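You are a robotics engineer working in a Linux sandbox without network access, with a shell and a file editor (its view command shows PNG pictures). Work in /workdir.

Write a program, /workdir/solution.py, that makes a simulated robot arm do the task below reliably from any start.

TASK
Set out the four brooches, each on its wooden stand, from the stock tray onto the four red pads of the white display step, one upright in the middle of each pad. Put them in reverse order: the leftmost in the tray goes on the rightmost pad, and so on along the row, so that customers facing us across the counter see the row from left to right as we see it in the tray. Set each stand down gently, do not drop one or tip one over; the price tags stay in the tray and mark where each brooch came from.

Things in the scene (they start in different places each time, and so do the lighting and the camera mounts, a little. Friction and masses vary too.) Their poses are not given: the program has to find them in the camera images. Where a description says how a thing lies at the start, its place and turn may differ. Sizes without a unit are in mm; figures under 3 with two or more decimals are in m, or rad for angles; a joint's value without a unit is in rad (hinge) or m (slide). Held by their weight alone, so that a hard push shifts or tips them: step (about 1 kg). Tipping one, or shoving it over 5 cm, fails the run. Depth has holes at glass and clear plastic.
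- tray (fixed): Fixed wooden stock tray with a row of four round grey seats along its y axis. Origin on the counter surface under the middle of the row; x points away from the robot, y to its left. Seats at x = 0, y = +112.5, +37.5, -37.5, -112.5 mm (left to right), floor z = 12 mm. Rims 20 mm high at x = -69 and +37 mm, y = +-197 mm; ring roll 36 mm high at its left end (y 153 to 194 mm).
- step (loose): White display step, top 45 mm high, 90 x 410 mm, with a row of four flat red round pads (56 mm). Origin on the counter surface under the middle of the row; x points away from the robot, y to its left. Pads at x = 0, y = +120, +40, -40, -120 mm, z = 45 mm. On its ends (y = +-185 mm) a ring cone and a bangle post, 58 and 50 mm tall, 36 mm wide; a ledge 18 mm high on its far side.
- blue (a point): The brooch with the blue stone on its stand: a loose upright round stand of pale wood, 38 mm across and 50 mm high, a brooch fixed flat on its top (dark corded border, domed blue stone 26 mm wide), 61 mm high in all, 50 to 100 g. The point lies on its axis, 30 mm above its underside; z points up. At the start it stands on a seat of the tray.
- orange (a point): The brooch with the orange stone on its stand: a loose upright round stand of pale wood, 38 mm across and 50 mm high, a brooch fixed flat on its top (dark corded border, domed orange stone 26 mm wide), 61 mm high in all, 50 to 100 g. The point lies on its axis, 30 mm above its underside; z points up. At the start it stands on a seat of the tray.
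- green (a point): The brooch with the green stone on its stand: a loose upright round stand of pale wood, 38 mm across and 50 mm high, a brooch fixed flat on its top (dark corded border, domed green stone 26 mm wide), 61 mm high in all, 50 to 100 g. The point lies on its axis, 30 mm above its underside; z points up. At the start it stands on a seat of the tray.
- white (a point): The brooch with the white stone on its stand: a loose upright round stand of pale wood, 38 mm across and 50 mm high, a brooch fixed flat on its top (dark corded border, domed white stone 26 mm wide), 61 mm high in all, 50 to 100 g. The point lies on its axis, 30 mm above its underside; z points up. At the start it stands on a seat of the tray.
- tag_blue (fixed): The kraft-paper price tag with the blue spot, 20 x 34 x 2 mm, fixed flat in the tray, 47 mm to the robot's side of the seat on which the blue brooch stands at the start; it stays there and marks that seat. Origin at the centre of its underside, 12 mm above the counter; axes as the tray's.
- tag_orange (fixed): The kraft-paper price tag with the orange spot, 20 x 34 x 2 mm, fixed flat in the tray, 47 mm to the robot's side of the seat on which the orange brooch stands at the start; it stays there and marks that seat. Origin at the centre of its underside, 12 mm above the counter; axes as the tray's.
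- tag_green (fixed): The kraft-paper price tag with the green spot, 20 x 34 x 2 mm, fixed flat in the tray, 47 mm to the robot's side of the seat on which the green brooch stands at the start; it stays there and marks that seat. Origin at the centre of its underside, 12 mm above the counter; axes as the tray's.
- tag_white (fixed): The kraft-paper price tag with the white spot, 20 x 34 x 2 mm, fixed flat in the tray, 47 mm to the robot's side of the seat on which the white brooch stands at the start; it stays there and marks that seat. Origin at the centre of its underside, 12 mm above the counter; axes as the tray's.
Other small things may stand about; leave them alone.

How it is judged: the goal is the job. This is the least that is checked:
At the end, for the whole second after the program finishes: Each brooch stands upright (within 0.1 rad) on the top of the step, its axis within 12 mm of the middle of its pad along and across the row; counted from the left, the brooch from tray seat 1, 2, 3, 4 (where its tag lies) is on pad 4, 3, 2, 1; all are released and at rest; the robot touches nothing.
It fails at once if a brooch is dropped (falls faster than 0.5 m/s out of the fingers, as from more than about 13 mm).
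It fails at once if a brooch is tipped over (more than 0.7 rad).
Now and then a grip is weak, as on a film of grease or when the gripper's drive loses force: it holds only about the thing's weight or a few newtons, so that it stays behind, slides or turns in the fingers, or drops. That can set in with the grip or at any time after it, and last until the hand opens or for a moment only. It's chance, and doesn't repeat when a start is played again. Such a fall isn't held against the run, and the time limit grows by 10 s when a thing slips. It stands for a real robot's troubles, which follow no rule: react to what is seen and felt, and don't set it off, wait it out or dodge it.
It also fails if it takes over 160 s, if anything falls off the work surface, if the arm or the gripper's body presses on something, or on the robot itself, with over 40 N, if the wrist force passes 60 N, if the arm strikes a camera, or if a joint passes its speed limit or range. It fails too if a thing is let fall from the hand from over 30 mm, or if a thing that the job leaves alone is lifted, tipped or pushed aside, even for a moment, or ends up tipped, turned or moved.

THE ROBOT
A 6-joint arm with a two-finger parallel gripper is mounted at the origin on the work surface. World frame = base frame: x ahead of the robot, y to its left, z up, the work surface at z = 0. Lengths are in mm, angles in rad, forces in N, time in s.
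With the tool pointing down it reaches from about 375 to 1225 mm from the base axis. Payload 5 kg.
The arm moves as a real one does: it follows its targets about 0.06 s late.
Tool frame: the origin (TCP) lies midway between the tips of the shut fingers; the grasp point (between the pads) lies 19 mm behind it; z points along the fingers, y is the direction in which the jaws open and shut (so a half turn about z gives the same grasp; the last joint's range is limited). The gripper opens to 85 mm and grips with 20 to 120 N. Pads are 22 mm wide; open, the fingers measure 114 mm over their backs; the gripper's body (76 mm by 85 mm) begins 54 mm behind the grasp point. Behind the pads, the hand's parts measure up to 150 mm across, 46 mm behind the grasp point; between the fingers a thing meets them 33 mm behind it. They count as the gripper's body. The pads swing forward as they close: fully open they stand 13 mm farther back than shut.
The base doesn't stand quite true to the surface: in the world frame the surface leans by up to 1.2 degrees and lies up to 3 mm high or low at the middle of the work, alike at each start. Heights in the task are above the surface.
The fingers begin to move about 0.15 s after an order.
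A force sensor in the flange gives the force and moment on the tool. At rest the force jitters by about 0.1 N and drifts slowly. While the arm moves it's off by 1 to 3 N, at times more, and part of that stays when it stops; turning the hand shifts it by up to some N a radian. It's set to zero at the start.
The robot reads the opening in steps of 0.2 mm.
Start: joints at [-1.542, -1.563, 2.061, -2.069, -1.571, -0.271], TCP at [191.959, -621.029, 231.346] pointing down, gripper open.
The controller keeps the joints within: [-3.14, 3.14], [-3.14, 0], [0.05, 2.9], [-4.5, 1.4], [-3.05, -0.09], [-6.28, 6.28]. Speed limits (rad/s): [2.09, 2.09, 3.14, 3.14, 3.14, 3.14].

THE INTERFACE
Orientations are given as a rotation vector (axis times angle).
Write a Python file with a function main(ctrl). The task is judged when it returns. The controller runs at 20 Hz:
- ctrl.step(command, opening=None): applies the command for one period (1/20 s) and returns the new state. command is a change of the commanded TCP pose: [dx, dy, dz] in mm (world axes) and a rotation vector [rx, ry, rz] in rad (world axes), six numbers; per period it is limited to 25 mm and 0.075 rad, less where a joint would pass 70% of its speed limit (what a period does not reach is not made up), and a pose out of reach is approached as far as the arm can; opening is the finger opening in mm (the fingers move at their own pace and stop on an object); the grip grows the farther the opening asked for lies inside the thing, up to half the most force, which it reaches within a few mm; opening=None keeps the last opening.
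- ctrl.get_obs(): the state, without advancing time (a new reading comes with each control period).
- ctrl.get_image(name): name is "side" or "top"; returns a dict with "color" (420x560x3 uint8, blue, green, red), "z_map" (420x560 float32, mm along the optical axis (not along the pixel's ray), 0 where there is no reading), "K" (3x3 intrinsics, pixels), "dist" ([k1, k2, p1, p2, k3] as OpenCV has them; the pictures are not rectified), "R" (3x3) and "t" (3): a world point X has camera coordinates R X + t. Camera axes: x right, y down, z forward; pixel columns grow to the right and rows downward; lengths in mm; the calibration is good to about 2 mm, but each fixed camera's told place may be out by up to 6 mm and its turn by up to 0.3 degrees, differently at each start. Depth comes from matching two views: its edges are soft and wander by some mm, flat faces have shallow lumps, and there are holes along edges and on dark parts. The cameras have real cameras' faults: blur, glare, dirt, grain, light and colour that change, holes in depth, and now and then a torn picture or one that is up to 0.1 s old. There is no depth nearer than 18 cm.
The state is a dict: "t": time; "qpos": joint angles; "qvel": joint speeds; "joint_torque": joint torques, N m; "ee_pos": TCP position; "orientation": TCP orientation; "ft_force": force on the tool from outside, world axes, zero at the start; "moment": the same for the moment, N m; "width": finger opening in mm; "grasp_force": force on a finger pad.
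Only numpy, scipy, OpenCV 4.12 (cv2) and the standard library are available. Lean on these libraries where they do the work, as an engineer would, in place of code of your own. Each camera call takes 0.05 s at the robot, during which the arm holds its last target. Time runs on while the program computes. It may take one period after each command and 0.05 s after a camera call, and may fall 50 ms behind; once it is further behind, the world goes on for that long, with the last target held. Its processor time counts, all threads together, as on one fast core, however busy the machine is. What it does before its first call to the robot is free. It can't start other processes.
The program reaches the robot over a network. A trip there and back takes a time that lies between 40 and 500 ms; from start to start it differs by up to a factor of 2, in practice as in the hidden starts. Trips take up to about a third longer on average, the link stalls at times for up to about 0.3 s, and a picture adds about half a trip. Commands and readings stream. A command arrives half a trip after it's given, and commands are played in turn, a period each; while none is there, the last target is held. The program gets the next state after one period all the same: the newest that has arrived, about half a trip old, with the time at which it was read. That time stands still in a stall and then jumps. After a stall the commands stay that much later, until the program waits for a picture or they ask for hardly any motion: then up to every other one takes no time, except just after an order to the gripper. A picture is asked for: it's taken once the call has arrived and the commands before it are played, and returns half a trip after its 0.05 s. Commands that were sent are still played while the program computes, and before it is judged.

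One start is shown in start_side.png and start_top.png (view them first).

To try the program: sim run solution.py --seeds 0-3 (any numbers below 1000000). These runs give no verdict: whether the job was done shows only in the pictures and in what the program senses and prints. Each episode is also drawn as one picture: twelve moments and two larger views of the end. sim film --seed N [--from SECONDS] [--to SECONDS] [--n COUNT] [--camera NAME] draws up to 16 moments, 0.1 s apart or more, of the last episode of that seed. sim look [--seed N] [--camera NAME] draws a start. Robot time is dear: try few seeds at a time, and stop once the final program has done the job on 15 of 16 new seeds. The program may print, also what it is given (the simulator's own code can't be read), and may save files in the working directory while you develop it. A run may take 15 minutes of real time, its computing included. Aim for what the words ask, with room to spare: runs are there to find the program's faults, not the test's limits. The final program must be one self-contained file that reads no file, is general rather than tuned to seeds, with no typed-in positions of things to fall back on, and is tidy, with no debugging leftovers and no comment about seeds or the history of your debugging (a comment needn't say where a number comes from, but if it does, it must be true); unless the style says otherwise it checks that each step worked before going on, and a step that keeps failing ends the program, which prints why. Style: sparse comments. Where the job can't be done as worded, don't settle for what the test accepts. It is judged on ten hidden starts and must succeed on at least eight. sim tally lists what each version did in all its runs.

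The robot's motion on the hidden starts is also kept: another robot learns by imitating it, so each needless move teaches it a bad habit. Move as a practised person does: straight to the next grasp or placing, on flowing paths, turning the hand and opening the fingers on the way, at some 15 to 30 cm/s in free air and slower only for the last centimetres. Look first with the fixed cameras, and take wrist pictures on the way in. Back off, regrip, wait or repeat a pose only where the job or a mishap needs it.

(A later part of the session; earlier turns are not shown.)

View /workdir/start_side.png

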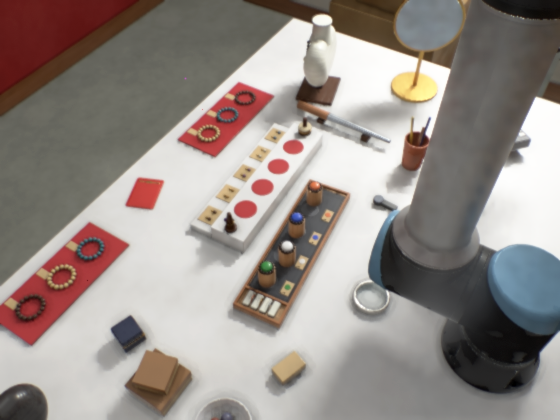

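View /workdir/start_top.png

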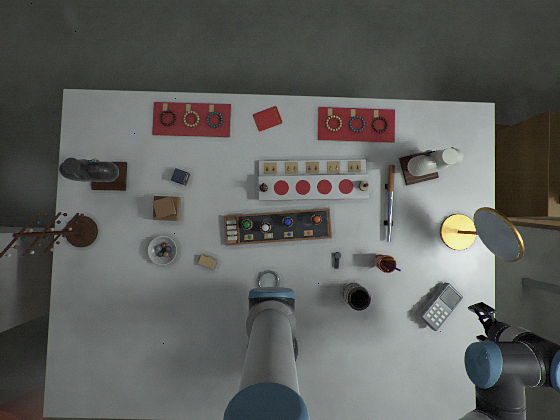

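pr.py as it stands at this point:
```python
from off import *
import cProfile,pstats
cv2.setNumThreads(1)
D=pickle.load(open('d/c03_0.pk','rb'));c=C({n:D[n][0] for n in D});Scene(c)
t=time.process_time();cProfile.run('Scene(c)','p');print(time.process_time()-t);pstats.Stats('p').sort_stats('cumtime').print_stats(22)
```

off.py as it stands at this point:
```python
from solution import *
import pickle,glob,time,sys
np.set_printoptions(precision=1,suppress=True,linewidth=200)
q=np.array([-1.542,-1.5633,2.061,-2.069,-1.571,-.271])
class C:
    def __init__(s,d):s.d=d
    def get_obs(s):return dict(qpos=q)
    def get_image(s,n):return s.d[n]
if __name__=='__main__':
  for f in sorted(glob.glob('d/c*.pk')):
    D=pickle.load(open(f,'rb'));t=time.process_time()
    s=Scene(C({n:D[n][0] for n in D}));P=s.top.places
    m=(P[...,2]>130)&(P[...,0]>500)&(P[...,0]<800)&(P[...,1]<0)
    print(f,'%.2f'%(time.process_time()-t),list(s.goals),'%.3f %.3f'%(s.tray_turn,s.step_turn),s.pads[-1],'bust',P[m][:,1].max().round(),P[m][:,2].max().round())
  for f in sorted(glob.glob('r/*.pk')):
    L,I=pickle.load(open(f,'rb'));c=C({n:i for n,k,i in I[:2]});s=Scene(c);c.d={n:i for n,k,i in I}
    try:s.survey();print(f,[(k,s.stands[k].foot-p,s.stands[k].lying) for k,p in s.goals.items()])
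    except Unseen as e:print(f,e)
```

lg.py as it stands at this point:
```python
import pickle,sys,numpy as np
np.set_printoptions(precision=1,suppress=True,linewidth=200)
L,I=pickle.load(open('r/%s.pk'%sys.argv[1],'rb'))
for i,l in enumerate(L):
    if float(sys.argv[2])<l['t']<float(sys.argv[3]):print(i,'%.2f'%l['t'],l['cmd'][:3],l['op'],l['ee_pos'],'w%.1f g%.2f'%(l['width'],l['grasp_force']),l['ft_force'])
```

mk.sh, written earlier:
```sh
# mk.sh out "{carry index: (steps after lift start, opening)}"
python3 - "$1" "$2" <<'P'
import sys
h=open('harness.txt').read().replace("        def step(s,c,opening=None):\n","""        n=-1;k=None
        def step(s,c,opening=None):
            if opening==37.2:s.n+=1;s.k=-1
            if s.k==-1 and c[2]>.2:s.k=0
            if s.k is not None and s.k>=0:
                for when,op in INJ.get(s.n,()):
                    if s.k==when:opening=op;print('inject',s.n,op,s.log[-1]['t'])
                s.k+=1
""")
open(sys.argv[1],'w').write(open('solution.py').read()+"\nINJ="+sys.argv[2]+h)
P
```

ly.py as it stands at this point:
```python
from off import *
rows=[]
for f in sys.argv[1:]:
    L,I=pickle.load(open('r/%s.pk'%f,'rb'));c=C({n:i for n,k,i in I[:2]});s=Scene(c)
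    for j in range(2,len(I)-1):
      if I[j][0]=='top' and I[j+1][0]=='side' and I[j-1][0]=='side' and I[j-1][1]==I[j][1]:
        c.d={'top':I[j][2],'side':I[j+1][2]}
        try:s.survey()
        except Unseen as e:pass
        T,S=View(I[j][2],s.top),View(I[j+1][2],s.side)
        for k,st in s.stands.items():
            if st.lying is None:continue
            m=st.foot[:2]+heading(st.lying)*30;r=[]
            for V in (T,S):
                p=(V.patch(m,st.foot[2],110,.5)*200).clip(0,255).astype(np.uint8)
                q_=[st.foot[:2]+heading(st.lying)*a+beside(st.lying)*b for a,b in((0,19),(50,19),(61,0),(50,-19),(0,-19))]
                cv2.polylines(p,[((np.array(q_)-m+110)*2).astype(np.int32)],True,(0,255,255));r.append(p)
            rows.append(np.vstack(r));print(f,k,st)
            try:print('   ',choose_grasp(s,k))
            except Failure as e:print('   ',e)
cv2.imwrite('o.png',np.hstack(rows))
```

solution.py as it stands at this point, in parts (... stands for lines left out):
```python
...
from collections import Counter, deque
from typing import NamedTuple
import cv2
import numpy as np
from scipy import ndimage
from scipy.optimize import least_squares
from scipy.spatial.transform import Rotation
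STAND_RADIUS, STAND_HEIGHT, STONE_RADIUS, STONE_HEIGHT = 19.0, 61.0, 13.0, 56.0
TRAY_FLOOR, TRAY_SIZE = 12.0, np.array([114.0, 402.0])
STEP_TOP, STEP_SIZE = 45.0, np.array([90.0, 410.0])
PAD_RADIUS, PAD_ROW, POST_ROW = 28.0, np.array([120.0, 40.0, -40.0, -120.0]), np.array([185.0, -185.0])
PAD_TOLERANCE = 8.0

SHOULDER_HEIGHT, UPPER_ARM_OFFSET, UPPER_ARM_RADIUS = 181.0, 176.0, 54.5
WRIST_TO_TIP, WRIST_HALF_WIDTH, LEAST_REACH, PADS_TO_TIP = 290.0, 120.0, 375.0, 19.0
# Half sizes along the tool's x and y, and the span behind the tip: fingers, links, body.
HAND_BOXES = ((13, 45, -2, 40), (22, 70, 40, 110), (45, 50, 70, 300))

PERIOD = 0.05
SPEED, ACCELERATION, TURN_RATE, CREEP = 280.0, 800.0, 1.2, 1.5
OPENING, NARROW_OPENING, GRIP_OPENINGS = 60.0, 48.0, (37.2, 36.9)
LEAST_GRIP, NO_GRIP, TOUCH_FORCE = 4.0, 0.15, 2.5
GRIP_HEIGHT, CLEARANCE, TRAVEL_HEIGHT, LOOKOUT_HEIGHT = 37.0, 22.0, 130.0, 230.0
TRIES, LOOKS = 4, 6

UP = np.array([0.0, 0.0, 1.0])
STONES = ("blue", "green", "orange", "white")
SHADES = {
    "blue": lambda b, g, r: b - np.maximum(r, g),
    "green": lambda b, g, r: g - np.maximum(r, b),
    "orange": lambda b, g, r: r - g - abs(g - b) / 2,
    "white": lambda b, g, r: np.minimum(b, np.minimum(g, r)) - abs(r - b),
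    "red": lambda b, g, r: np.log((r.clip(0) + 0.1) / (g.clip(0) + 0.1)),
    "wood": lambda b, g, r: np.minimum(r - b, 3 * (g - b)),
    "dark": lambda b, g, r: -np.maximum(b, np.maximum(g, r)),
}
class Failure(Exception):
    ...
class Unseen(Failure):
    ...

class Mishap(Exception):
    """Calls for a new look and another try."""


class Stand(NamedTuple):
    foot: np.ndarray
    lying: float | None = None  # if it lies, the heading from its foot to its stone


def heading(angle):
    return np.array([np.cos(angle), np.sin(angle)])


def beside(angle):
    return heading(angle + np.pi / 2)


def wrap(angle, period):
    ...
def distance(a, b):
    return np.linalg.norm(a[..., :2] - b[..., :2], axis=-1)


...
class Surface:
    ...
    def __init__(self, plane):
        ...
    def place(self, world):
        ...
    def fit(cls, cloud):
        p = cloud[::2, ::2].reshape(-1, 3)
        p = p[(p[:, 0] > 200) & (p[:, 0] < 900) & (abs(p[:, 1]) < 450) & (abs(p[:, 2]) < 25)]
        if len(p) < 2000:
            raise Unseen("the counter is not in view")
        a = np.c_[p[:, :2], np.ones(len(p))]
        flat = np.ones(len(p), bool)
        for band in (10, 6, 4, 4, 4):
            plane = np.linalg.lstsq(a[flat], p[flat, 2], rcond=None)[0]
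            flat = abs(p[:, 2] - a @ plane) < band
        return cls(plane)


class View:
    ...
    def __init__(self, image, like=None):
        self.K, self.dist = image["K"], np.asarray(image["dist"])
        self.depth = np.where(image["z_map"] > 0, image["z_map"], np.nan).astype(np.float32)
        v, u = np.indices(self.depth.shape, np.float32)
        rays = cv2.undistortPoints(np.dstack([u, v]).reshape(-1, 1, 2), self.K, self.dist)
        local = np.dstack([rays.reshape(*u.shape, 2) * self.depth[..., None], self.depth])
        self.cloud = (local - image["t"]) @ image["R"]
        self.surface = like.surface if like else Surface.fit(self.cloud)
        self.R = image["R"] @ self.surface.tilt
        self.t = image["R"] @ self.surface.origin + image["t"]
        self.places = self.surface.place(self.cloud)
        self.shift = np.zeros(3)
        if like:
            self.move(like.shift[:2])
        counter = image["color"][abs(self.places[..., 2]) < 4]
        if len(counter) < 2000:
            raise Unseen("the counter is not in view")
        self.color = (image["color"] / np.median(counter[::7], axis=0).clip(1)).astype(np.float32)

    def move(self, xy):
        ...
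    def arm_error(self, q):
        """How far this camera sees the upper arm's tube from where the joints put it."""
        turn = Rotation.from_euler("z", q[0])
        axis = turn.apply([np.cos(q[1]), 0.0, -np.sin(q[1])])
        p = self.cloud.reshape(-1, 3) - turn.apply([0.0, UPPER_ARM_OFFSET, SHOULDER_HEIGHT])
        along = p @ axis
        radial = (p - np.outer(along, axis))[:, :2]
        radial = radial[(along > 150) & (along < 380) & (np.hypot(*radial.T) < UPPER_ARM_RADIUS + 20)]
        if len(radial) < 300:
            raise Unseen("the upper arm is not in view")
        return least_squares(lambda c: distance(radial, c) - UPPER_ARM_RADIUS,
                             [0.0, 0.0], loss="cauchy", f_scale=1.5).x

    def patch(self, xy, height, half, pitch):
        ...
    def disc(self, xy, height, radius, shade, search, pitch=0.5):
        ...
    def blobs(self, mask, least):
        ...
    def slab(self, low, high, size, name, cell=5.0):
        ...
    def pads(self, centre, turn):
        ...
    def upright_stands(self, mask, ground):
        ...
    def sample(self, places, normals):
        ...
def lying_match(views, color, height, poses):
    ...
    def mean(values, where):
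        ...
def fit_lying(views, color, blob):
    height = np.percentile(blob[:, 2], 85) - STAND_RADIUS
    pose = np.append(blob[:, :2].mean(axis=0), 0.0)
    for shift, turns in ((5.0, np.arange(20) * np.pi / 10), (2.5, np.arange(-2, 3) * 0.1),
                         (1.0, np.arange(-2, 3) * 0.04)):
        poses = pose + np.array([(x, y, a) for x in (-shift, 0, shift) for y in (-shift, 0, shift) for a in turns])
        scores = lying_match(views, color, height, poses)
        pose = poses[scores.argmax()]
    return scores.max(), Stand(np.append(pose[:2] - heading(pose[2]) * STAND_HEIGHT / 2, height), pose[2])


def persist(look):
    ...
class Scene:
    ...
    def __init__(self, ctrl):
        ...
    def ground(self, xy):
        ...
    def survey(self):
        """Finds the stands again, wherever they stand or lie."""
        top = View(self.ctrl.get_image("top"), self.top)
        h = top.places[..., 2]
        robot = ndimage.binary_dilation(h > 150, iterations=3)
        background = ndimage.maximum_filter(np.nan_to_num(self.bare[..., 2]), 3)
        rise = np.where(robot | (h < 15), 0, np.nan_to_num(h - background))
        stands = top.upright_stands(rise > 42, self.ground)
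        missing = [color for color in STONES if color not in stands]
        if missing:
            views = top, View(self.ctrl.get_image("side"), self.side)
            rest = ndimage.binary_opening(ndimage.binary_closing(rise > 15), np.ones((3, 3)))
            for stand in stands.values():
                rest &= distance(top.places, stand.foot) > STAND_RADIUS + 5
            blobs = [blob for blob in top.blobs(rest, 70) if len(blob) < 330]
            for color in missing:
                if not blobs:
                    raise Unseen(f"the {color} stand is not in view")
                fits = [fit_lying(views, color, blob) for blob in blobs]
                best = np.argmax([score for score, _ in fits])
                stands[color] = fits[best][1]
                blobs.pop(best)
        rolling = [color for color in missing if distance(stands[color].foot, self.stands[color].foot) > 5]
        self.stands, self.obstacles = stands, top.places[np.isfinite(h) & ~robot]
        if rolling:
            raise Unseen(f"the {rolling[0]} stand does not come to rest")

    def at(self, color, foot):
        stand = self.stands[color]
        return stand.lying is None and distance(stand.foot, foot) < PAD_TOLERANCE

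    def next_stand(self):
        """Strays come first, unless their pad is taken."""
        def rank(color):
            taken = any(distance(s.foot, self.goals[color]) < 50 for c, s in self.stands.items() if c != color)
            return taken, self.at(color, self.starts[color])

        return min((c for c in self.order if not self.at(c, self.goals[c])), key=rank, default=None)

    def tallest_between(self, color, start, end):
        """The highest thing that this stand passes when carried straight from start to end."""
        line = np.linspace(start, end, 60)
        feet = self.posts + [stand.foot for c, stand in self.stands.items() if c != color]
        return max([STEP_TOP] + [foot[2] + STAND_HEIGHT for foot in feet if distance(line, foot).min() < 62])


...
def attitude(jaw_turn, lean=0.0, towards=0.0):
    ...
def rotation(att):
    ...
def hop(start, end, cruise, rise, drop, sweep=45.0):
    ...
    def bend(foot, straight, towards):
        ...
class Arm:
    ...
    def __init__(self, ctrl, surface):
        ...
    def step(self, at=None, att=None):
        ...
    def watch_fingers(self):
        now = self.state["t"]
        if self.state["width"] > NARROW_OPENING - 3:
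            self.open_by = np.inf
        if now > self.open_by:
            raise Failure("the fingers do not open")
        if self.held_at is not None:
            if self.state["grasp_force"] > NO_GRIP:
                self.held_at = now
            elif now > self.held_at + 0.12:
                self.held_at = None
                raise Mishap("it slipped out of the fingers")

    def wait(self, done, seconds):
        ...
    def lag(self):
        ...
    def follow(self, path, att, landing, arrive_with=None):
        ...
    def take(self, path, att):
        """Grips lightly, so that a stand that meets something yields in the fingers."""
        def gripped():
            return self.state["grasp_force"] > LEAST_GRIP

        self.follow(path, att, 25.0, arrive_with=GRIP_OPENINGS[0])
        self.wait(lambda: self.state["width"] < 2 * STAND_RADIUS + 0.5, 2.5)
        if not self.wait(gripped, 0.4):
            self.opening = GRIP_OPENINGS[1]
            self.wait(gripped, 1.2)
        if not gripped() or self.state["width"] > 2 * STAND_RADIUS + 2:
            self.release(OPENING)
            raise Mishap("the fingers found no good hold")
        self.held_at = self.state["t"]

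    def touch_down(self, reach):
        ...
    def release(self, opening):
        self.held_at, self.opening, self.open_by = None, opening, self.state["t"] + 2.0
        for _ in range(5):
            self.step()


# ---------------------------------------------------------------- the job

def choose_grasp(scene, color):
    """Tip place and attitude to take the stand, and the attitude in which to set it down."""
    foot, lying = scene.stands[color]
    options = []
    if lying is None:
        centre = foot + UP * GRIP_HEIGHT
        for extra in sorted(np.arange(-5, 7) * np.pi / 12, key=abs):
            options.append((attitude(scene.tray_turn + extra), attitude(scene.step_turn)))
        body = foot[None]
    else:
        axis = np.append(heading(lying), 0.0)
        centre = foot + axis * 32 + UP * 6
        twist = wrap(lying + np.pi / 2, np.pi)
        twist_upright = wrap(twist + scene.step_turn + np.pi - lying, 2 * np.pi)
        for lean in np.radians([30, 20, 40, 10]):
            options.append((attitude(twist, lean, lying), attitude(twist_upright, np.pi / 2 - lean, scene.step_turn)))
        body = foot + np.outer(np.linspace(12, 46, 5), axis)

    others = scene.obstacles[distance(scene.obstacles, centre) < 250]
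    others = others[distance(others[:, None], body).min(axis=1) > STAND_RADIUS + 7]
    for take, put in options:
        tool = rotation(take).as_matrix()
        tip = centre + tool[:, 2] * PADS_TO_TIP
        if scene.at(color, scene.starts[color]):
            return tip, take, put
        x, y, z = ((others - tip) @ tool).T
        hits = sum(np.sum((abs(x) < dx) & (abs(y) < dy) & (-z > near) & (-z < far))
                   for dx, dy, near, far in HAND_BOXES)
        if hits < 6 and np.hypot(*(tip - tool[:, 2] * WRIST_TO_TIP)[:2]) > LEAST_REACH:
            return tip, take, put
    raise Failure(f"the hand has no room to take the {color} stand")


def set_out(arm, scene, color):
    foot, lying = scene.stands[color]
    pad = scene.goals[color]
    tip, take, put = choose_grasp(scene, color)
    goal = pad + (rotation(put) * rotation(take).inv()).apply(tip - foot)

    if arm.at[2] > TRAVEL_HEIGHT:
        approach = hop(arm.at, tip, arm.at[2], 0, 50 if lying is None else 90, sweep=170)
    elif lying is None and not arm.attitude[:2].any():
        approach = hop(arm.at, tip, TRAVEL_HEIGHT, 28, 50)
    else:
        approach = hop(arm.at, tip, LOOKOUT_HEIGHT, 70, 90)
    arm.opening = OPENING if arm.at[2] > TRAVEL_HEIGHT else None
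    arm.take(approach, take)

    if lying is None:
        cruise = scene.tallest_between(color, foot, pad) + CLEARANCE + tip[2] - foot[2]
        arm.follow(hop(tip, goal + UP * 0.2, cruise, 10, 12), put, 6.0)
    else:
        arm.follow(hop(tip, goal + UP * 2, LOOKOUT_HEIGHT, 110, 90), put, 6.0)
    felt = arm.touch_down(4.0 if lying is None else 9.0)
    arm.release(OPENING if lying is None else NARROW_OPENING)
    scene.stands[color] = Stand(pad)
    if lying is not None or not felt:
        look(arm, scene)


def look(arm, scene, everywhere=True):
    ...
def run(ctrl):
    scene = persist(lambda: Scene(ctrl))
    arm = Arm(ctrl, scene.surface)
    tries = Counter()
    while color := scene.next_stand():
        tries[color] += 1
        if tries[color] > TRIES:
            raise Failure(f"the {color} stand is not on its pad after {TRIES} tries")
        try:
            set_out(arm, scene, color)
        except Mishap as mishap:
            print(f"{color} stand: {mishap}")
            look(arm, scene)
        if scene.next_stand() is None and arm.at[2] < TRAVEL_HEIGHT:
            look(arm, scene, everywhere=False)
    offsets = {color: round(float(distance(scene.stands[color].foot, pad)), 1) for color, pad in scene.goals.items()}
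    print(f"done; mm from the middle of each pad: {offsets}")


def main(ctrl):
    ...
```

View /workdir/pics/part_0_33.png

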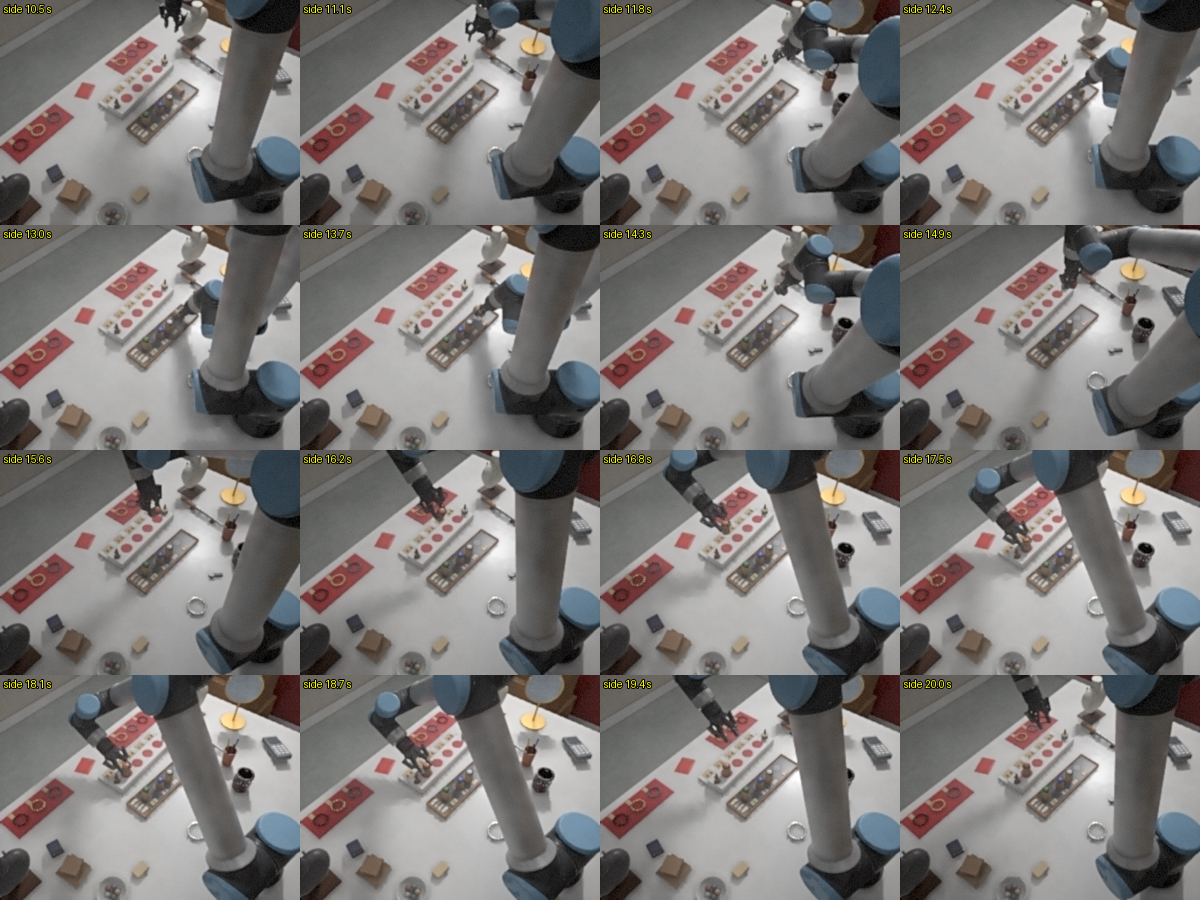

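```bash
cd /workdir; python3 - <<'E'
s=open('solution.py').read()
s=s.replace("np.percentile(blob[:, 2], 85) - STAND_RADIUS","np.percentile(blob[:, 2], 95) - STAND_RADIUS")
s=s.replace('''# Half sizes along the tool's x and y, and the span behind the tip: fingers, links, body.
HAND_BOXES = ((13, 45, -2, 40), (22, 70, 40, 110), (45, 50, 70, 300))
''','''FINGER_THICKNESS = 14.5
''')
s=s.replace('''def heading(angle):''','''class Grasp(NamedTuple):
    tip: np.ndarray
    opening: float
    take: np.ndarray  # the hand's attitudes when it takes the stand and when it puts it down
    put: np.ndarray


def heading(angle):''',1)
a=s.index("    def next_stand");b=s.index("    def tallest_between")
s=s[:a]+'''    def to_do(self):
        """The stands that are not on their pads, strays first."""
        return sorted((color for color in self.order if not self.at(color, self.goals[color])),
                      key=lambda color: self.at(color, self.starts[color]))

    def has_strays(self):
        return not all(self.at(color, self.starts[color]) for color in self.to_do())

    def pad_is_free(self, color):
        return all(distance(stand.foot, self.goals[color]) > (50 if stand.lying is None else 75)
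                   for other, stand in self.stands.items() if other != color)

'''+s[b:]
a=s.index("def choose_grasp");b=s.index("def look(")
s=s[:a]+'''def grasps(scene, color):
    """The ways to take the stand, best first."""
    foot, lying = scene.stands[color]
    if lying is None:
        holds = [(foot + UP * GRIP_HEIGHT, attitude(scene.tray_turn + extra), attitude(scene.step_turn))
                 for extra in sorted(np.arange(-5, 7) * np.pi / 12, key=abs)]
    else:
        # The hand leans towards the stone to take it, and away from the robot to stand it up.
        twist = wrap(lying + np.pi / 2, np.pi)
        twist_upright = wrap(twist + scene.step_turn + np.pi - lying, 2 * np.pi)
        holds = [(foot + np.append(along * heading(lying), 10), attitude(twist, lean, lying),
                  attitude(twist_upright, np.pi / 2 - lean, scene.step_turn))
                 for along in (32, 25, 39, 18) for lean in np.radians([20, 10, 30]) if along > 20 or lean > 0.3]
    return [Grasp(centre + rotation(take).apply(UP) * PADS_TO_TIP, opening, take, put)
            for opening in (OPENING, NARROW_OPENING) for centre, take, put in holds]


def has_room(scene, color, grasp):
    tool = rotation(grasp.take).as_matrix()
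    if np.hypot(*(grasp.tip - tool[:, 2] * WRIST_TO_TIP)[:2]) < LEAST_REACH:
        return False
    foot, lying = scene.stands[color]
    body = foot[None, :2] if lying is None else foot[:2] + np.outer(np.linspace(10, 46, 7), heading(lying))
    others = scene.obstacles[distance(scene.obstacles, grasp.tip) < 200]
    others = others[distance(others[:, None], body).min(axis=1) > STAND_RADIUS + 6]
    x, y, z = ((others - grasp.tip) @ tool).T
    # Fingers, links and body: half sizes along the tool's x and y, and their span behind the tip.
    boxes = (12, grasp.opening / 2 + FINGER_THICKNESS, 0, 45), (20, 70, 45, 110), (42, 47, 70, 300)
    return sum(np.sum((abs(x) < dx) & (abs(y) < dy) & (-z > near) & (-z < far)) for dx, dy, near, far in boxes) < 5


def choose(scene):
    """The next stand and its grasp."""
    for color in filter(scene.pad_is_free, scene.to_do()):
        for grasp in grasps(scene, color):
            if not scene.has_strays() or has_room(scene, color, grasp):
                return color, grasp
    raise Failure(f"the hand has no room to set out {' or '.join(scene.to_do())}")


def set_out(arm, scene, color, grasp):
    foot, lying = scene.stands[color]
    pad = scene.goals[color]
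    goal = pad + (rotation(grasp.put) * rotation(grasp.take).inv()).apply(grasp.tip - foot)
    if arm.at[2] > TRAVEL_HEIGHT:
        arm.opening = grasp.opening
        arm.take(hop(arm.at, grasp.tip, arm.at[2], 0, 90 if scene.has_strays() else 50, sweep=170), grasp.take)
    else:
        arm.take(hop(arm.at, grasp.tip, TRAVEL_HEIGHT, 28, 50), grasp.take)

    if lying is None:
        cruise = scene.tallest_between(color, foot, pad) + CLEARANCE + grasp.tip[2] - foot[2]
        carry = hop(grasp.tip, goal + UP * 0.2, cruise, 45 if scene.has_strays() else 10, 12)
    else:
        carry = hop(grasp.tip, goal + UP * 2, LOOKOUT_HEIGHT, 110, 90)
    arm.follow(carry, grasp.put, 6.0)
    felt = arm.touch_down(4.0 if lying is None else 9.0)
    arm.release(OPENING if lying is None else NARROW_OPENING)
    scene.stands[color] = Stand(pad)
    if not felt or lying is not None or scene.has_strays():
        look(arm, scene)
    elif not scene.to_do():
        look(arm, scene, everywhere=False)


'''+s[b:]
s=s.replace("    while color := scene.next_stand():\n","    while scene.to_do():\n        color, grasp = choose(scene)\n").replace("            set_out(arm, scene, color)","            set_out(arm, scene, color, grasp)")
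s=s.replace('''        if scene.next_stand() is None and arm.at[2] < TRAVEL_HEIGHT:
            look(arm, scene, everywhere=False)
''','')
open('solution.py','w').write(s)
t=open('ly.py').read().replace("try:print('   ',choose_grasp(s,k))","try:print('   ',[i for i,g in enumerate(grasps(s,k)) if has_room(s,k,g)],choose(s))")
open('ly.py','w').write(t)
E
python3 ly.py 68997641 42921420 98208356
```

```text
68997641 white Stand(foot=array([ 561.7, -158.8,   18.8]), lying=np.float64(1.8849555921538759))
    [] ('orange', Grasp(tip=array([500.4, 134.3,  30. ]), opening=60.0, take=array([ 0.,  0., -0.]), put=array([0., 0., 0.])))
42921420 orange Stand(foot=array([ 530.1, -221.3,   33. ]), lying=np.float64(2.887433388230814))
    [0, 1, 2, 3, 4, 5, 6, 7, 8, 9, 10, 11, 12, 13, 14, 15, 16, 17, 18, 19, 20, 21] ('orange', Grasp(tip=array([ 505.4, -214.9,   25.1]), opening=60.0, take=array([-0.1, -0.3,  1.3]), put=array([-0. ,  1.2,  1.6])))
42921420 green Stand(foot=array([ 555.2, -104.4,   18.1]), lying=np.float64(-0.1))
    [0, 1, 3, 4, 5, 6, 7, 9, 10, 11, 12, 14, 15, 16, 17, 18, 20, 21] ('green', Grasp(tip=array([ 580.6, -107. ,   10.2]), opening=60.0, take=array([0. , 0.3, 1.5]), put=array([-0. ,  1.2, -1.6])))
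98208356 white Stand(foot=array([ 465.8, -101.2,   31.9]), lying=np.float64(2.6532741228718346))
    [7, 18] ('white', Grasp(tip=array([434.2, -84.4,  23.1]), opening=60.0, take=array([-0.1, -0.2,  1.1]), put=array([-0.1,  1.4,  1.7])))
```

```bash
cd /workdir; python3 - <<'E'
s=open('solution.py').read()
s=s.replace('''                raise Mishap("it slipped out of the fingers")
''','''                if not self.wait(lambda: self.state["grasp_force"] > NO_GRIP, 0.3):
                    raise Mishap("it slipped out of the fingers")
                self.held_at = self.state["t"]
''')
s=s.replace("(37.2, 36.9)","(37.3, 37.0)").replace("= 4.0, 0.15, 2.5","= 3.0, 0.15, 2.5")
s=s.replace('''            self.release(OPENING)
''','''            self.release(NARROW_OPENING)
''')
s=s.replace('''from its foot to its stone
''','''from its foot to its stone

    @property
    def middle(self):
        return self.foot[:2] + (0 if self.lying is None else heading(self.lying) * STAND_HEIGHT / 2)
''')
s=s.replace("distance(stands[color].foot, self.stands[color].foot) > 5","distance(stands[color].middle, self.stands[color].middle) > 5")
s=s.replace("distance(stand.foot, self.goals[color]) > (50 if stand.lying is None else 75)","distance(stand.middle, self.goals[color]) > (50 if stand.lying is None else 60)")
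s=s.replace('''self.cloud = (local - image["t"]) @ image["R"]''','''self.cloud = cv2.transform(local, np.c_[image["R"].T, -image["t"] @ image["R"]])''')
s=s.replace("self.places = self.surface.place(self.cloud)","self.places = cv2.transform(self.cloud, np.c_[self.surface.tilt.T, self.surface.place(np.zeros(3))])")
s=s.replace("along = p @ axis","p = p[np.hypot(p[:, 0], p[:, 1]) < 400]\n        along = p @ axis")
s=s.replace("p = cloud[::2, ::2]","p = cloud[::3, ::3]").replace("if len(p) < 2000:\n            raise Unseen(\"the counter","if len(p) < 1000:\n            raise Unseen(\"the counter")
s=s.replace("return np.linalg.norm(a[..., :2] - b[..., :2], axis=-1)","return np.hypot(a[..., 0] - b[..., 0], a[..., 1] - b[..., 1])")
open('solution.py','w').write(s)
E
sed -i 's/37\.2/37.3/' mk.sh; python3 pr.py | head -4; python3 off.py | cut -c1-120 | sed -n '1,3p;17,20p'
sh mk.sh i1.py "{0:[(0,38.2),(3,37.31)],1:[(0,38.2),(5,37.31)],2:[(12,45)]}"; sim run i1.py --seeds 35-36; sh mk.sh i2.py "{0:[(9,45)],2:[(12,45)],4:[(7,45)]}"; sim run i2.py --seeds 33-34
```

```text
0.40642485800000006
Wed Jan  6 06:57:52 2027    p

         16775 function calls (16751 primitive calls) in 0.404 seconds
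d/c00_0.pk 0.43 ['blue', 'green', 'orange', 'white'] 0.000 -0.083 [631.  -92.5  45. ] bust -526.0 307.0
d/c01_0.pk 0.51 ['white', 'blue', 'orange', 'green'] -0.090 -0.105 [617.1   2.5  45. ] bust -502.0 306.0
d/c02_0.pk 0.64 ['green', 'white', 'blue', 'orange'] -0.120 0.055 [656.2  31.8  45. ] bust -579.0 303.0
d/c16_6731.pk 0.44 ['orange', 'white', 'blue', 'green'] -0.030 0.028 [ 636.1 -240.4   45. ] bust -537.0 305.0
d/c17_9935.pk 0.45 ['orange', 'green', 'white', 'blue'] -0.060 0.084 [ 647.5 -215.4   45. ] bust -505.0 304.0
r/42921420.pk the green stand does not come to rest
r/50289657.pk [('blue', array([-1.2,  0.2,  0. ]), None), ('green', array([ 0.6, -1.4, -1.4]), None), ('orange', array([
seed 35: ran (42.58 s, 0.78 s of it while the program computed)
  peaks (forces smoothed over 0.04 s; joint_speed as a share of its limit): {'wrist_N': 9.7, 'joint_speed': 0.31}
  printed:
    inject 0 38.2 4.7333
    inject 0 37.31 4.8667
    white stand: it slipped out of the fingers
       survey 7.7 []
    inject 1 38.2 10.925
    inject 1 37.31 11.1167
    white stand: it slipped out of the fingers
       survey 13.8 []
    inject 2 45 17.75
    white stand: it slipped out of the fingers
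       survey 20.7 []
       survey 40.5 []
    done; mm from the middle of each pad: {'green': 1.4, 'blue': 1.6, 'orange': 1.9, 'white': 7.5}
    r/63138778.pk
    t 4.7 grip 0.0..8.4 w 37.4 fz max 3.4 orders [60.0, 37.3, 38.2, 37.31]
    t 10.9 grip 5.0..5.0 w 37.4 fz max 3.0 orders [60.0, 37.3, 38.2, 37.31]
    t 17.2 grip 5.0..5.0 w 37.4 fz max 2.9 orders [60.0, 37.3, 45]
    t 24.7 grip 8.0..8.9 w 37.4 fz max 8.4 orders [60.0, 37.3]
    t 30.8 grip 5.1..6.0 w 37.4 fz max 9.8 orders [60.0, 37.3]
    t 36.0 grip 13.0..13.5 w 37.6 fz max 7.6 orders [60.0, 37.3]
seed 36: ran (42.69 s, 0.47 s of it while the program computed)
  peaks (forces smoothed over 0.04 s; joint_speed as a share of its limit): {'wrist_N': 4.75, 'joint_speed': 0.45}
  printed:
    inject 0 38.2 5.2583
    inject 0 37.31 5.4333
    orange stand: it slipped out of the fingers
       survey 8.1 []
    inject 1 38.2 11.375
    inject 1 37.31 11.625
    orange stand: it slipped out of the fingers
       survey 14.0 []
    inject 2 45 17.8167
    orange stand: it slipped out of the fingers
       survey 20.9 [('orange', [534.0, 70.0, 20.0], np.float64(0.17))]
       survey 20.9 [('orange', [534.0, 68.0, 20.0], np.float64(0.17))]
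       survey 40.3 [('orange', [632.0, 202.0, 46.0], None)]
    stopped: the orange stand is not on its pad after 4 tries
    r/69908517.pk
    t 5.3 grip 7.3..7.3 w 37.4 fz max 2.6 orders [60.0, 37.3, 38.2, 37.31]
    t 11.4 grip 7.3..7.3 w 37.4 fz max 3.5 orders [60.0, 37.3, 38.2, 37.31]
    t 17.2 grip 7.3..7.3 w 37.4 fz max 4.0 orders [60.0, 37.3, 45]
    t 26.6 grip 5.4..5.5 w 37.4 fz max 3.4 orders [60.0, 37.3]
seed 35 drawn, picture: /workdir/pics/film_33_35.png
seed 36 drawn, picture: /workdir/pics/film_33_36.png
2 run
seed 33: ran (76.33 s, 1.89 s of it while the program computed)
  peaks (forces smoothed over 0.04 s; joint_speed as a share of its limit): {'wrist_N': 8.15, 'joint_speed': 0.52}
  printed:
    inject 0 45 4.85
    orange stand: it slipped out of the fingers
       survey 7.4 [('orange', [525.0, -207.0, 32.0], np.float64(2.87))]
       survey 7.4 [('orange', [525.0, -206.0, 32.0], np.float64(2.91))]
       survey 17.0 [('orange', [526.0, -208.0, 31.0], np.float64(2.91))]
    inject 2 45 21.3333
    white stand: it slipped out of the fingers
       survey 24.0 [('orange', [525.0, -208.0, 32.0], np.float64(2.91)), ('white', [522.0, -130.0, 39.0], np.float64(0.74))]
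       survey 24.0 [('orange', [525.0, -209.0, 32.0], np.float64(2.89)), ('white', [553.0, -122.0, 40.0], np.float64(2.14))]
       survey 24.0 [('orange', [525.0, -209.0, 32.0], np.float64(2.87)), ('white', [521.0, -130.0, 40.0], np.float64(0.74))]
       survey 24.0 [('orange', [525.0, -207.0, 31.0], np.float64(2.87)), ('white', [518.0, -131.0, 39.0], np.float64(0.71))]
       survey 39.4 [('white', [522.0, -131.0, 37.0], np.float64(0.77))]
    inject 4 45 43.8917
    blue stand: it slipped out of the fingers
       survey 46.2 [('blue', [530.0, 21.0, 31.0], np.float64(2.77)), ('white', [511.0, -103.0, 38.0], np.float64(6.21))]
       survey 46.2 [('blue', [530.0, 22.0, 31.0], np.float64(2.77)), ('white', [562.0, -104.0, 38.0], np.float64(3.14))]
       survey 46.2 [('blue', [529.0, 17.0, 32.0], np.float64(2.69)), ('white', [560.0, -105.0, 39.0], np.float64(3.14))]
       survey 60.0 [('blue', [530.0, 21.0, 32.0], np.float64(2.77))]
       survey 74.2 []
    done; mm from the middle of each pad: {'green': 2.3, 'blue': 2.7, 'white': 6.2, 'orange': 4.4}
    r/42921420.pk
    t 4.4 grip 8.5..8.5 w 37.4 fz max 2.7 orders [60.0, 37.3, 45]
    t 12.6 grip 6.6..7.3 w 37.4 fz max 7.4 orders [60.0, 37.3]
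    t 20.7 grip 11.7..11.7 w 37.6 fz max 4.2 orders [60.0, 37.3, 45]
    t 31.1 grip 8.5..10.0 w 37.4 fz max 4.6 orders [60.0, 37.3]
    t 43.5 grip 14.7..14.7 w 37.6 fz max 5.9 orders [60.0, 37.3, 45]
    t 52.5 grip 6.0..18.1 w 37.6 fz max 5.9 orders [60.0, 37.3]
    t 65.0 grip 13.6..14.0 w 37.6 fz max 5.7 orders [60.0, 37.3]
seed 34: ran (56.25 s, 1.05 s of it while the program computed)
  peaks (forces smoothed over 0.04 s; joint_speed as a share of its limit): {'wrist_N': 28.95, 'joint_speed': 0.5}
  printed:
    inject 0 45 5.2083
    white stand: it slipped out of the fingers
       survey 8.1 [('white', [465.0, -102.0, 32.0], np.float64(2.63))]
       survey 8.1 [('white', [465.0, -99.0, 32.0], np.float64(2.65))]
       survey 21.9 []
    inject 2 45 26.3667
    orange stand: it slipped out of the fingers
       survey 28.8 [('orange', [566.0, -5.0, -2.0], None)]
       survey 36.8 [('orange', [565.0, -5.0, -2.0], None)]
    inject 4 45 40.8167
    orange stand: it slipped out of the fingers
       survey 43.1 [('orange', [530.0, -28.0, 20.0], np.float64(5.51))]
       survey 43.1 [('orange', [529.0, -29.0, 19.0], np.float64(5.51))]
       survey 53.4 [('orange', [529.0, -30.0, 19.0], np.float64(5.55))]
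    stopped: the hand has no room to set out orange
    r/98208356.pk
    t 4.8 grip 15.3..15.4 w 37.6 fz max 31.7 orders [60.0, 37.3, 45]
    t 13.7 grip 6.7..7.0 w 37.4 fz max 20.1 orders [60.0, 37.3]
    t 25.8 grip 10.7..10.7 w 37.4 fz max 3.0 orders [60.0, 37.3, 45]
    t 32.3 grip 10.0..11.2 w 37.4 fz max 13.2 orders [60.0, 37.3]
    t 40.4 grip 17.3..17.6 w 37.6 fz max 3.8 orders [60.0, 37.3, 45]
    t 48.5 grip 8.8..10.1 w 37.4 fz max 13.9 orders [60.0, 37.3]
seed 33 drawn, picture: /workdir/pics/film_35_33.png
seed 34 drawn, picture: /workdir/pics/film_35_34.png
2 run
```

```bash
cd /workdir; python3 lg.py 63138778 4.6 6.2 | cut -c1-110; echo; python3 lg.py 69908517 29.5 38 | awk 'NR%5==0'; echo; python3 - <<'E'
import pickle,numpy as np
np.set_printoptions(precision=1,suppress=True)
L,I=pickle.load(open('r/98208356.pk','rb'))
for l in L:
    if np.linalg.norm(l['ft_force'])>15:print('%.2f'%l['t'],l['ee_pos'],l['width'].__round__(1),round(l['grasp_force'],1),l['ft_force'])
E
python3 ly.py 69908517 42921420 98208356 | grep Stand | cut -c1-110
```

View /workdir/o.png

```text
73 4.63 [0. 0. 0.] None [462.4 -50.9  27.8] w45.5 g0.00 [-0.8  0.1  0.2]
74 4.68 [0. 0. 0.] None [462.5 -50.9  27.9] w38.3 g0.00 [-0.5  0.1  0.6]
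75 4.73 [0. 0. 0.] None [462.6 -50.9  28. ] w37.4 g8.17 [-0.7  0.1  0.7]
76 4.77 [-0. -0.  1.] 38.2 [462.6 -50.9  28. ] w37.4 g8.38 [-0.6  0.1  0. ]
77 4.82 [-0.  -0.   2.9] None [462.6 -50.9  28. ] w37.4 g8.40 [-0.5  0.   0.1]
78 4.87 [-0.1 -0.1  4.8] None [462.5 -50.9  28. ] w37.4 g8.40 [-0.6 -0.  -0.1]
79 4.89 [ 0.1 -0.   6.7] 37.31 [462.5 -50.9  28. ] w37.4 g8.40 [-0.6 -0.2  0. ]
80 4.94 [0.9 0.4 8.6] None [462.5 -50.9  28. ] w37.4 g8.40 [-0.4 -0.   0.1]
81 5.05 [ 2.8  1.2 10.1] None [462.5 -50.9  28. ] w37.4 g8.38 [-0.4 -0.2 -0.6]
82 5.10 [5.7 2.5 9.6] None [462.4 -50.9  28.5] w37.4 g8.40 [ 0.1 -0.4 -1.2]
83 5.15 [8.4 3.7 6.8] None [462.3 -50.9  30.3] w37.4 g8.40 [-0.6  0.4 -1.7]
84 5.19 [11.2  5.   4.1] None [462.2 -50.9  33.2] w38.0 g0.00 [-1.   0.1 -1.1]
85 5.24 [12.4  5.6  1.2] None [462.2 -50.9  38.6] w38.2 g0.06 [-0.5  0.  -1.2]
86 5.27 [12.5  5.6  0.2] None [462.3 -50.8  41.9] w38.2 g0.38 [-0.3  0.3 -2.3]
87 5.32 [12.5  5.6  0.2] None [463.2 -50.4  50. ] w38.2 g0.10 [-2.  -0.8 -2. ]
88 5.39 [12.5  5.6  0.2] None [468.  -48.4  64.4] w37.3 g0.00 [-2.2 -2.1 -0.8]
89 5.45 [0. 0. 0.] None [476.2 -45.1  74.5] w37.3 g0.00 [-2.  -1.9  1.5]
90 5.50 [0. 0. 0.] None [486.  -40.9  80.3] w37.3 g0.00 [-2.1 -2.3  2.1]
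91 5.53 [0. 0. 0.] None [493.8 -37.5  82.7] w37.3 g0.00 [-1.6 -1.3  1.3]
92 5.58 [0. 0. 0.] None [504. -33.  84.] w37.3 g0.00 [-1.8 -0.6  1.8]
93 5.62 [0. 0. 0.] None [516.4 -27.3  84.4] w37.3 g0.00 [-1.8 -1.5  0.7]
94 5.70 [0. 0. 0.] None [534.8 -18.9  84.5] w37.3 g0.00 [4.8 4.6 1. ]
95 5.72 [-0. -0.  1.] None [539.  -17.2  84.6] w37.3 g0.00 [4.8 2.4 1.5]
96 5.76 [-0.  -0.   2.9] None [541.6 -16.1  84.8] w37.3 g0.00 [1.8 0.4 0.5]
97 5.81 [-0.1 -0.1  4.8] None [542.  -15.6  84.5] w37.3 g0.00 [-0.4  0.1 -0.3]
98 5.88 [-0.1 -0.1  6.8] None [541.6 -15.5  84.3] w37.3 g0.00 [-0.7 -0.2 -0.2]
99 5.94 [-0.1 -0.1  8.7] None [541.5 -15.6  84.3] w37.3 g0.00 [-0.5 -0.1 -0.1]
100 5.99 [-0.1 -0.1 10.7] None [541.3 -15.6  84.6] w37.3 g0.00 [-0.2 -0.4 -0.7]
101 6.01 [-0.1 -0.2 12.6] None [541.3 -15.6  85. ] w37.3 g0.00 [-0.3 -0.3 -1.1]
102 6.06 [ 0.1 -0.9 13.7] None [541.2 -15.6  87.1] w37.3 g0.00 [-0.2 -0.2 -2. ]
103 6.15 [ 0.5 -2.2 13.6] None [541.  -15.7  96. ] w37.3 g0.00 [-0.1 -0.1 -1.4]

483 29.73 [ 1.9  3.3 -1.5] None [596.8 140.3 237.2] w37.4 g5.39 [-1.6  0.8  0.5]
488 29.98 [ 1.5  2.6 -4.8] None [604.8 154.4 237.4] w37.4 g5.39 [-1.5 -1.2 -0.3]
493 30.19 [  0.4   0.6 -13. ] None [612.1 167.2 237.1] w37.4 g5.39 [-1.8  0.2 -0.7]
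498 30.48 [ 0.1  0.1 -9.2] None [622.6 185.6 227.6] w37.4 g5.40 [-1.7  1.3 -0.5]
503 30.73 [ 0.   0.  -2.4] None [630.  198.2 198.8] w37.4 g5.40 [-3.1  3.2  0.7]
508 30.88 [ 0.   0.  -0.6] None [631.6 200.9 164.9] w37.4 g5.40 [-3.1  3.5  0.2]
513 31.24 [ 0.   0.  -0.1] None [632.  201.8  93.6] w37.4 g5.40 [-1.3  2.1 -3.2]
518 31.48 [ 0.   0.  -0.1] None [632.3 201.9  83.4] w37.4 g5.40 [-2.2  2.4 -1.2]
523 31.74 [ 0.   0.  -0.1] None [632.4 201.9  80.6] w37.4 g5.40 [-2.1  2.2 -1.5]
528 31.88 [ 0.   0.  -0.1] None [632.4 201.9  80.3] w37.4 g5.40 [-2.2  2.4 -1.5]
533 32.22 [ 0.   0.  -0.1] None [632.4 202.   79.8] w37.4 g5.40 [-2.1  2.3 -1.3]
538 32.48 [ 0.   0.  -0.1] None [632.4 202.   79.4] w37.4 g5.40 [-2.2  2.2 -1. ]
543 32.73 [ 0.   0.  -0.1] None [632.4 202.   79. ] w37.4 g5.40 [-2.1  2.3 -1.2]
548 32.96 [ 0.   0.  -0.1] None [632.4 202.   78.6] w37.4 g5.40 [-2.4  1.9 -1.6]
553 33.23 [ 0.   0.  -0.1] None [632.4 202.   78.3] w37.4 g5.40 [-2.1  2.4 -1.2]
558 33.48 [ 0.   0.  -0.1] None [632.4 202.   78. ] w37.4 g5.40 [-2.3  2.3 -1.3]
563 33.73 [ 0.   0.  -0.1] None [632.4 202.   77.5] w37.4 g5.40 [-2.3  2.2 -1.5]
568 33.94 [ 0.   0.  -0.1] None [632.4 202.   77.2] w37.4 g5.40 [-1.9  2.4 -1.5]
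573 34.23 [ 0.   0.  -0.1] None [632.4 202.   76.7] w37.4 g5.40 [-2.2  2.3 -1.6]
578 34.44 [ 0.   0.  -0.1] None [632.4 202.   76.4] w37.4 g5.40 [-2.   2.5 -1.6]
583 34.67 [ 0.   0.  -0.1] None [632.4 202.   76.1] w37.4 g5.40 [-1.6  2.1 -1.6]
588 34.98 [ 0.   0.  -0.1] None [632.4 202.   75.6] w37.4 g5.40 [-2.   2.1 -1.3]
593 35.18 [ 0.   0.  -0.1] None [632.4 202.   75.3] w37.4 g5.40 [-2.   2.3 -1.3]
598 35.43 [ 0.   0.  -0.1] None [632.4 202.   74.9] w37.4 g5.40 [-2.2  2.2 -1.2]
603 35.73 [ 0.   0.  -0.1] None [632.4 202.   74.5] w37.4 g5.40 [-2.1  2.1 -1.3]
608 35.93 [ 0.   0.  -0.1] None [632.5 202.   74.2] w37.4 g5.40 [-1.8  2.  -1.2]
613 36.21 [ 0.   0.  -0.1] None [632.5 202.   73.8] w37.4 g5.40 [-2.   2.4 -1.3]
618 36.39 [ 0.   0.  -0.1] None [632.5 202.   73.5] w37.4 g5.40 [-2.   2.4 -1.1]
623 36.68 [ 0.   0.  -0.1] None [632.5 202.   73.1] w37.4 g5.40 [-1.6  2.5 -1.1]
628 36.92 [ 0.   0.  -0.1] None [632.5 202.1  72.7] w37.4 g5.40 [-1.8  2.5 -1.3]
633 37.19 [0. 0. 0.] None [632.5 202.   72.3] w37.4 g5.40 [-1.9  2.2 -1.6]
638 37.48 [-0.1 -0.1  4.9] None [632.5 202.1  72.1] w37.4 g5.49 [-2.4  2.7  3.1]
643 37.69 [-0.2 -0.2 13.8] None [632.5 202.1  71.9] w47.3 g0.00 [-1.9  2.5 -0.6]
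648 37.95 [ 0.3 -6.7 12. ] None [632.2 201.8  85.4] w48.1 g0.00 [-0.7  1.8 -0.2]

4.78 [ 454.1 -160.5   25.8] 37.8 11.6 [-7.8  4.2 25.7]
4.82 [ 454.4 -160.8   25.6] 37.6 15.4 [-7.9  5.8 31.7]
4.87 [ 454.7 -161.    25.6] 37.6 15.4 [-6.9  5.1 28.1]
4.92 [ 454.7 -161.1   25.6] 37.6 15.4 [-6.6  5.  26.7]
4.98 [ 454.7 -161.1   25.7] 37.6 15.4 [-6.   4.8 25.2]
5.03 [ 454.7 -161.1   25.7] 37.6 15.4 [-5.9  4.7 24.9]
5.08 [ 454.7 -161.1   25.7] 37.6 15.4 [-5.9  4.6 24.9]
5.11 [ 454.7 -161.1   25.6] 37.6 15.4 [-5.9  4.6 24.9]
5.16 [ 454.7 -161.1   25.7] 37.6 15.4 [-5.7  4.5 25. ]
5.21 [ 454.7 -161.1   25.7] 37.6 15.4 [-5.7  4.6 24.7]
18.46 [606.5  78.3  83. ] 37.4 6.9 [-4.2 -2.8 14.7]
18.51 [606.5  78.2  82.8] 37.4 6.9 [-5.  -3.4 19.7]
18.62 [606.6  78.2  82.4] 37.4 7.0 [-5.  -2.3 18.6]
18.67 [606.6  78.2  82.3] 37.4 7.0 [-4.2 -3.  18.8]
18.68 [606.6  78.2  82.2] 37.4 7.0 [-4.8 -2.9 20.1]
18.73 [606.6  78.2  82.1] 37.4 7.0 [-4.4 -2.  18.5]
18.78 [606.6  78.2  82. ] 37.4 7.0 [-4.9 -2.7 19.6]
18.83 [606.6  78.2  81.9] 37.4 7.0 [-4.8 -2.4 18.7]
18.88 [606.6  78.2  81.9] 37.4 7.0 [-4.9 -2.7 18.7]
18.93 [606.6  78.2  81.8] 37.4 7.1 [-4.6 -2.5 19.8]
19.00 [606.6  78.2  81.8] 37.4 7.0 [-4.9 -2.7 19.4]
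69908517 orange Stand(foot=array([534.4,  68.1,  20.3]), lying=np.float64(0.1741592653589793))
42921420 orange Stand(foot=array([ 525.1, -206.4,   32.1]), lying=np.float64(2.907433388230814))
42921420 orange Stand(foot=array([ 525.2, -208.9,   31.7]), lying=np.float64(2.887433388230814))
42921420 white Stand(foot=array([ 553.3, -121.7,   39.6]), lying=np.float64(2.139114857512855))
42921420 orange Stand(foot=array([ 524.9, -209.2,   32.2]), lying=np.float64(2.867433388230814))
42921420 white Stand(foot=array([ 521.1, -129.7,   39.6]), lying=np.float64(0.742477796076938))
42921420 orange Stand(foot=array([ 524.7, -207.4,   31.5]), lying=np.float64(2.867433388230814))
42921420 white Stand(foot=array([ 518.4, -131.1,   38.7]), lying=np.float64(0.7083185307179586))
42921420 blue Stand(foot=array([530. ,  22.3,  31.4]), lying=np.float64(2.7674333882308138))
42921420 white Stand(foot=array([ 561.5, -104.4,   37.9]), lying=np.float64(3.141592653589793))
42921420 blue Stand(foot=array([528.6,  17.2,  31.7]), lying=np.float64(2.6874333882308137))
42921420 white Stand(foot=array([ 559.9, -104.6,   38.6]), lying=np.float64(3.141592653589793))
98208356 white Stand(foot=array([464.8, -98.8,  31.6]), lying=np.float64(2.6532741228718346))
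98208356 orange Stand(foot=array([529.5, -29.3,  19.2]), lying=np.float64(5.514866776461628))
```

```text
read_image /workdir/o.png failed: ret.returncode=1, ret.stderr=b'convert: the picture is 6174x882 pixels; each side may be at most 4096\n'
```

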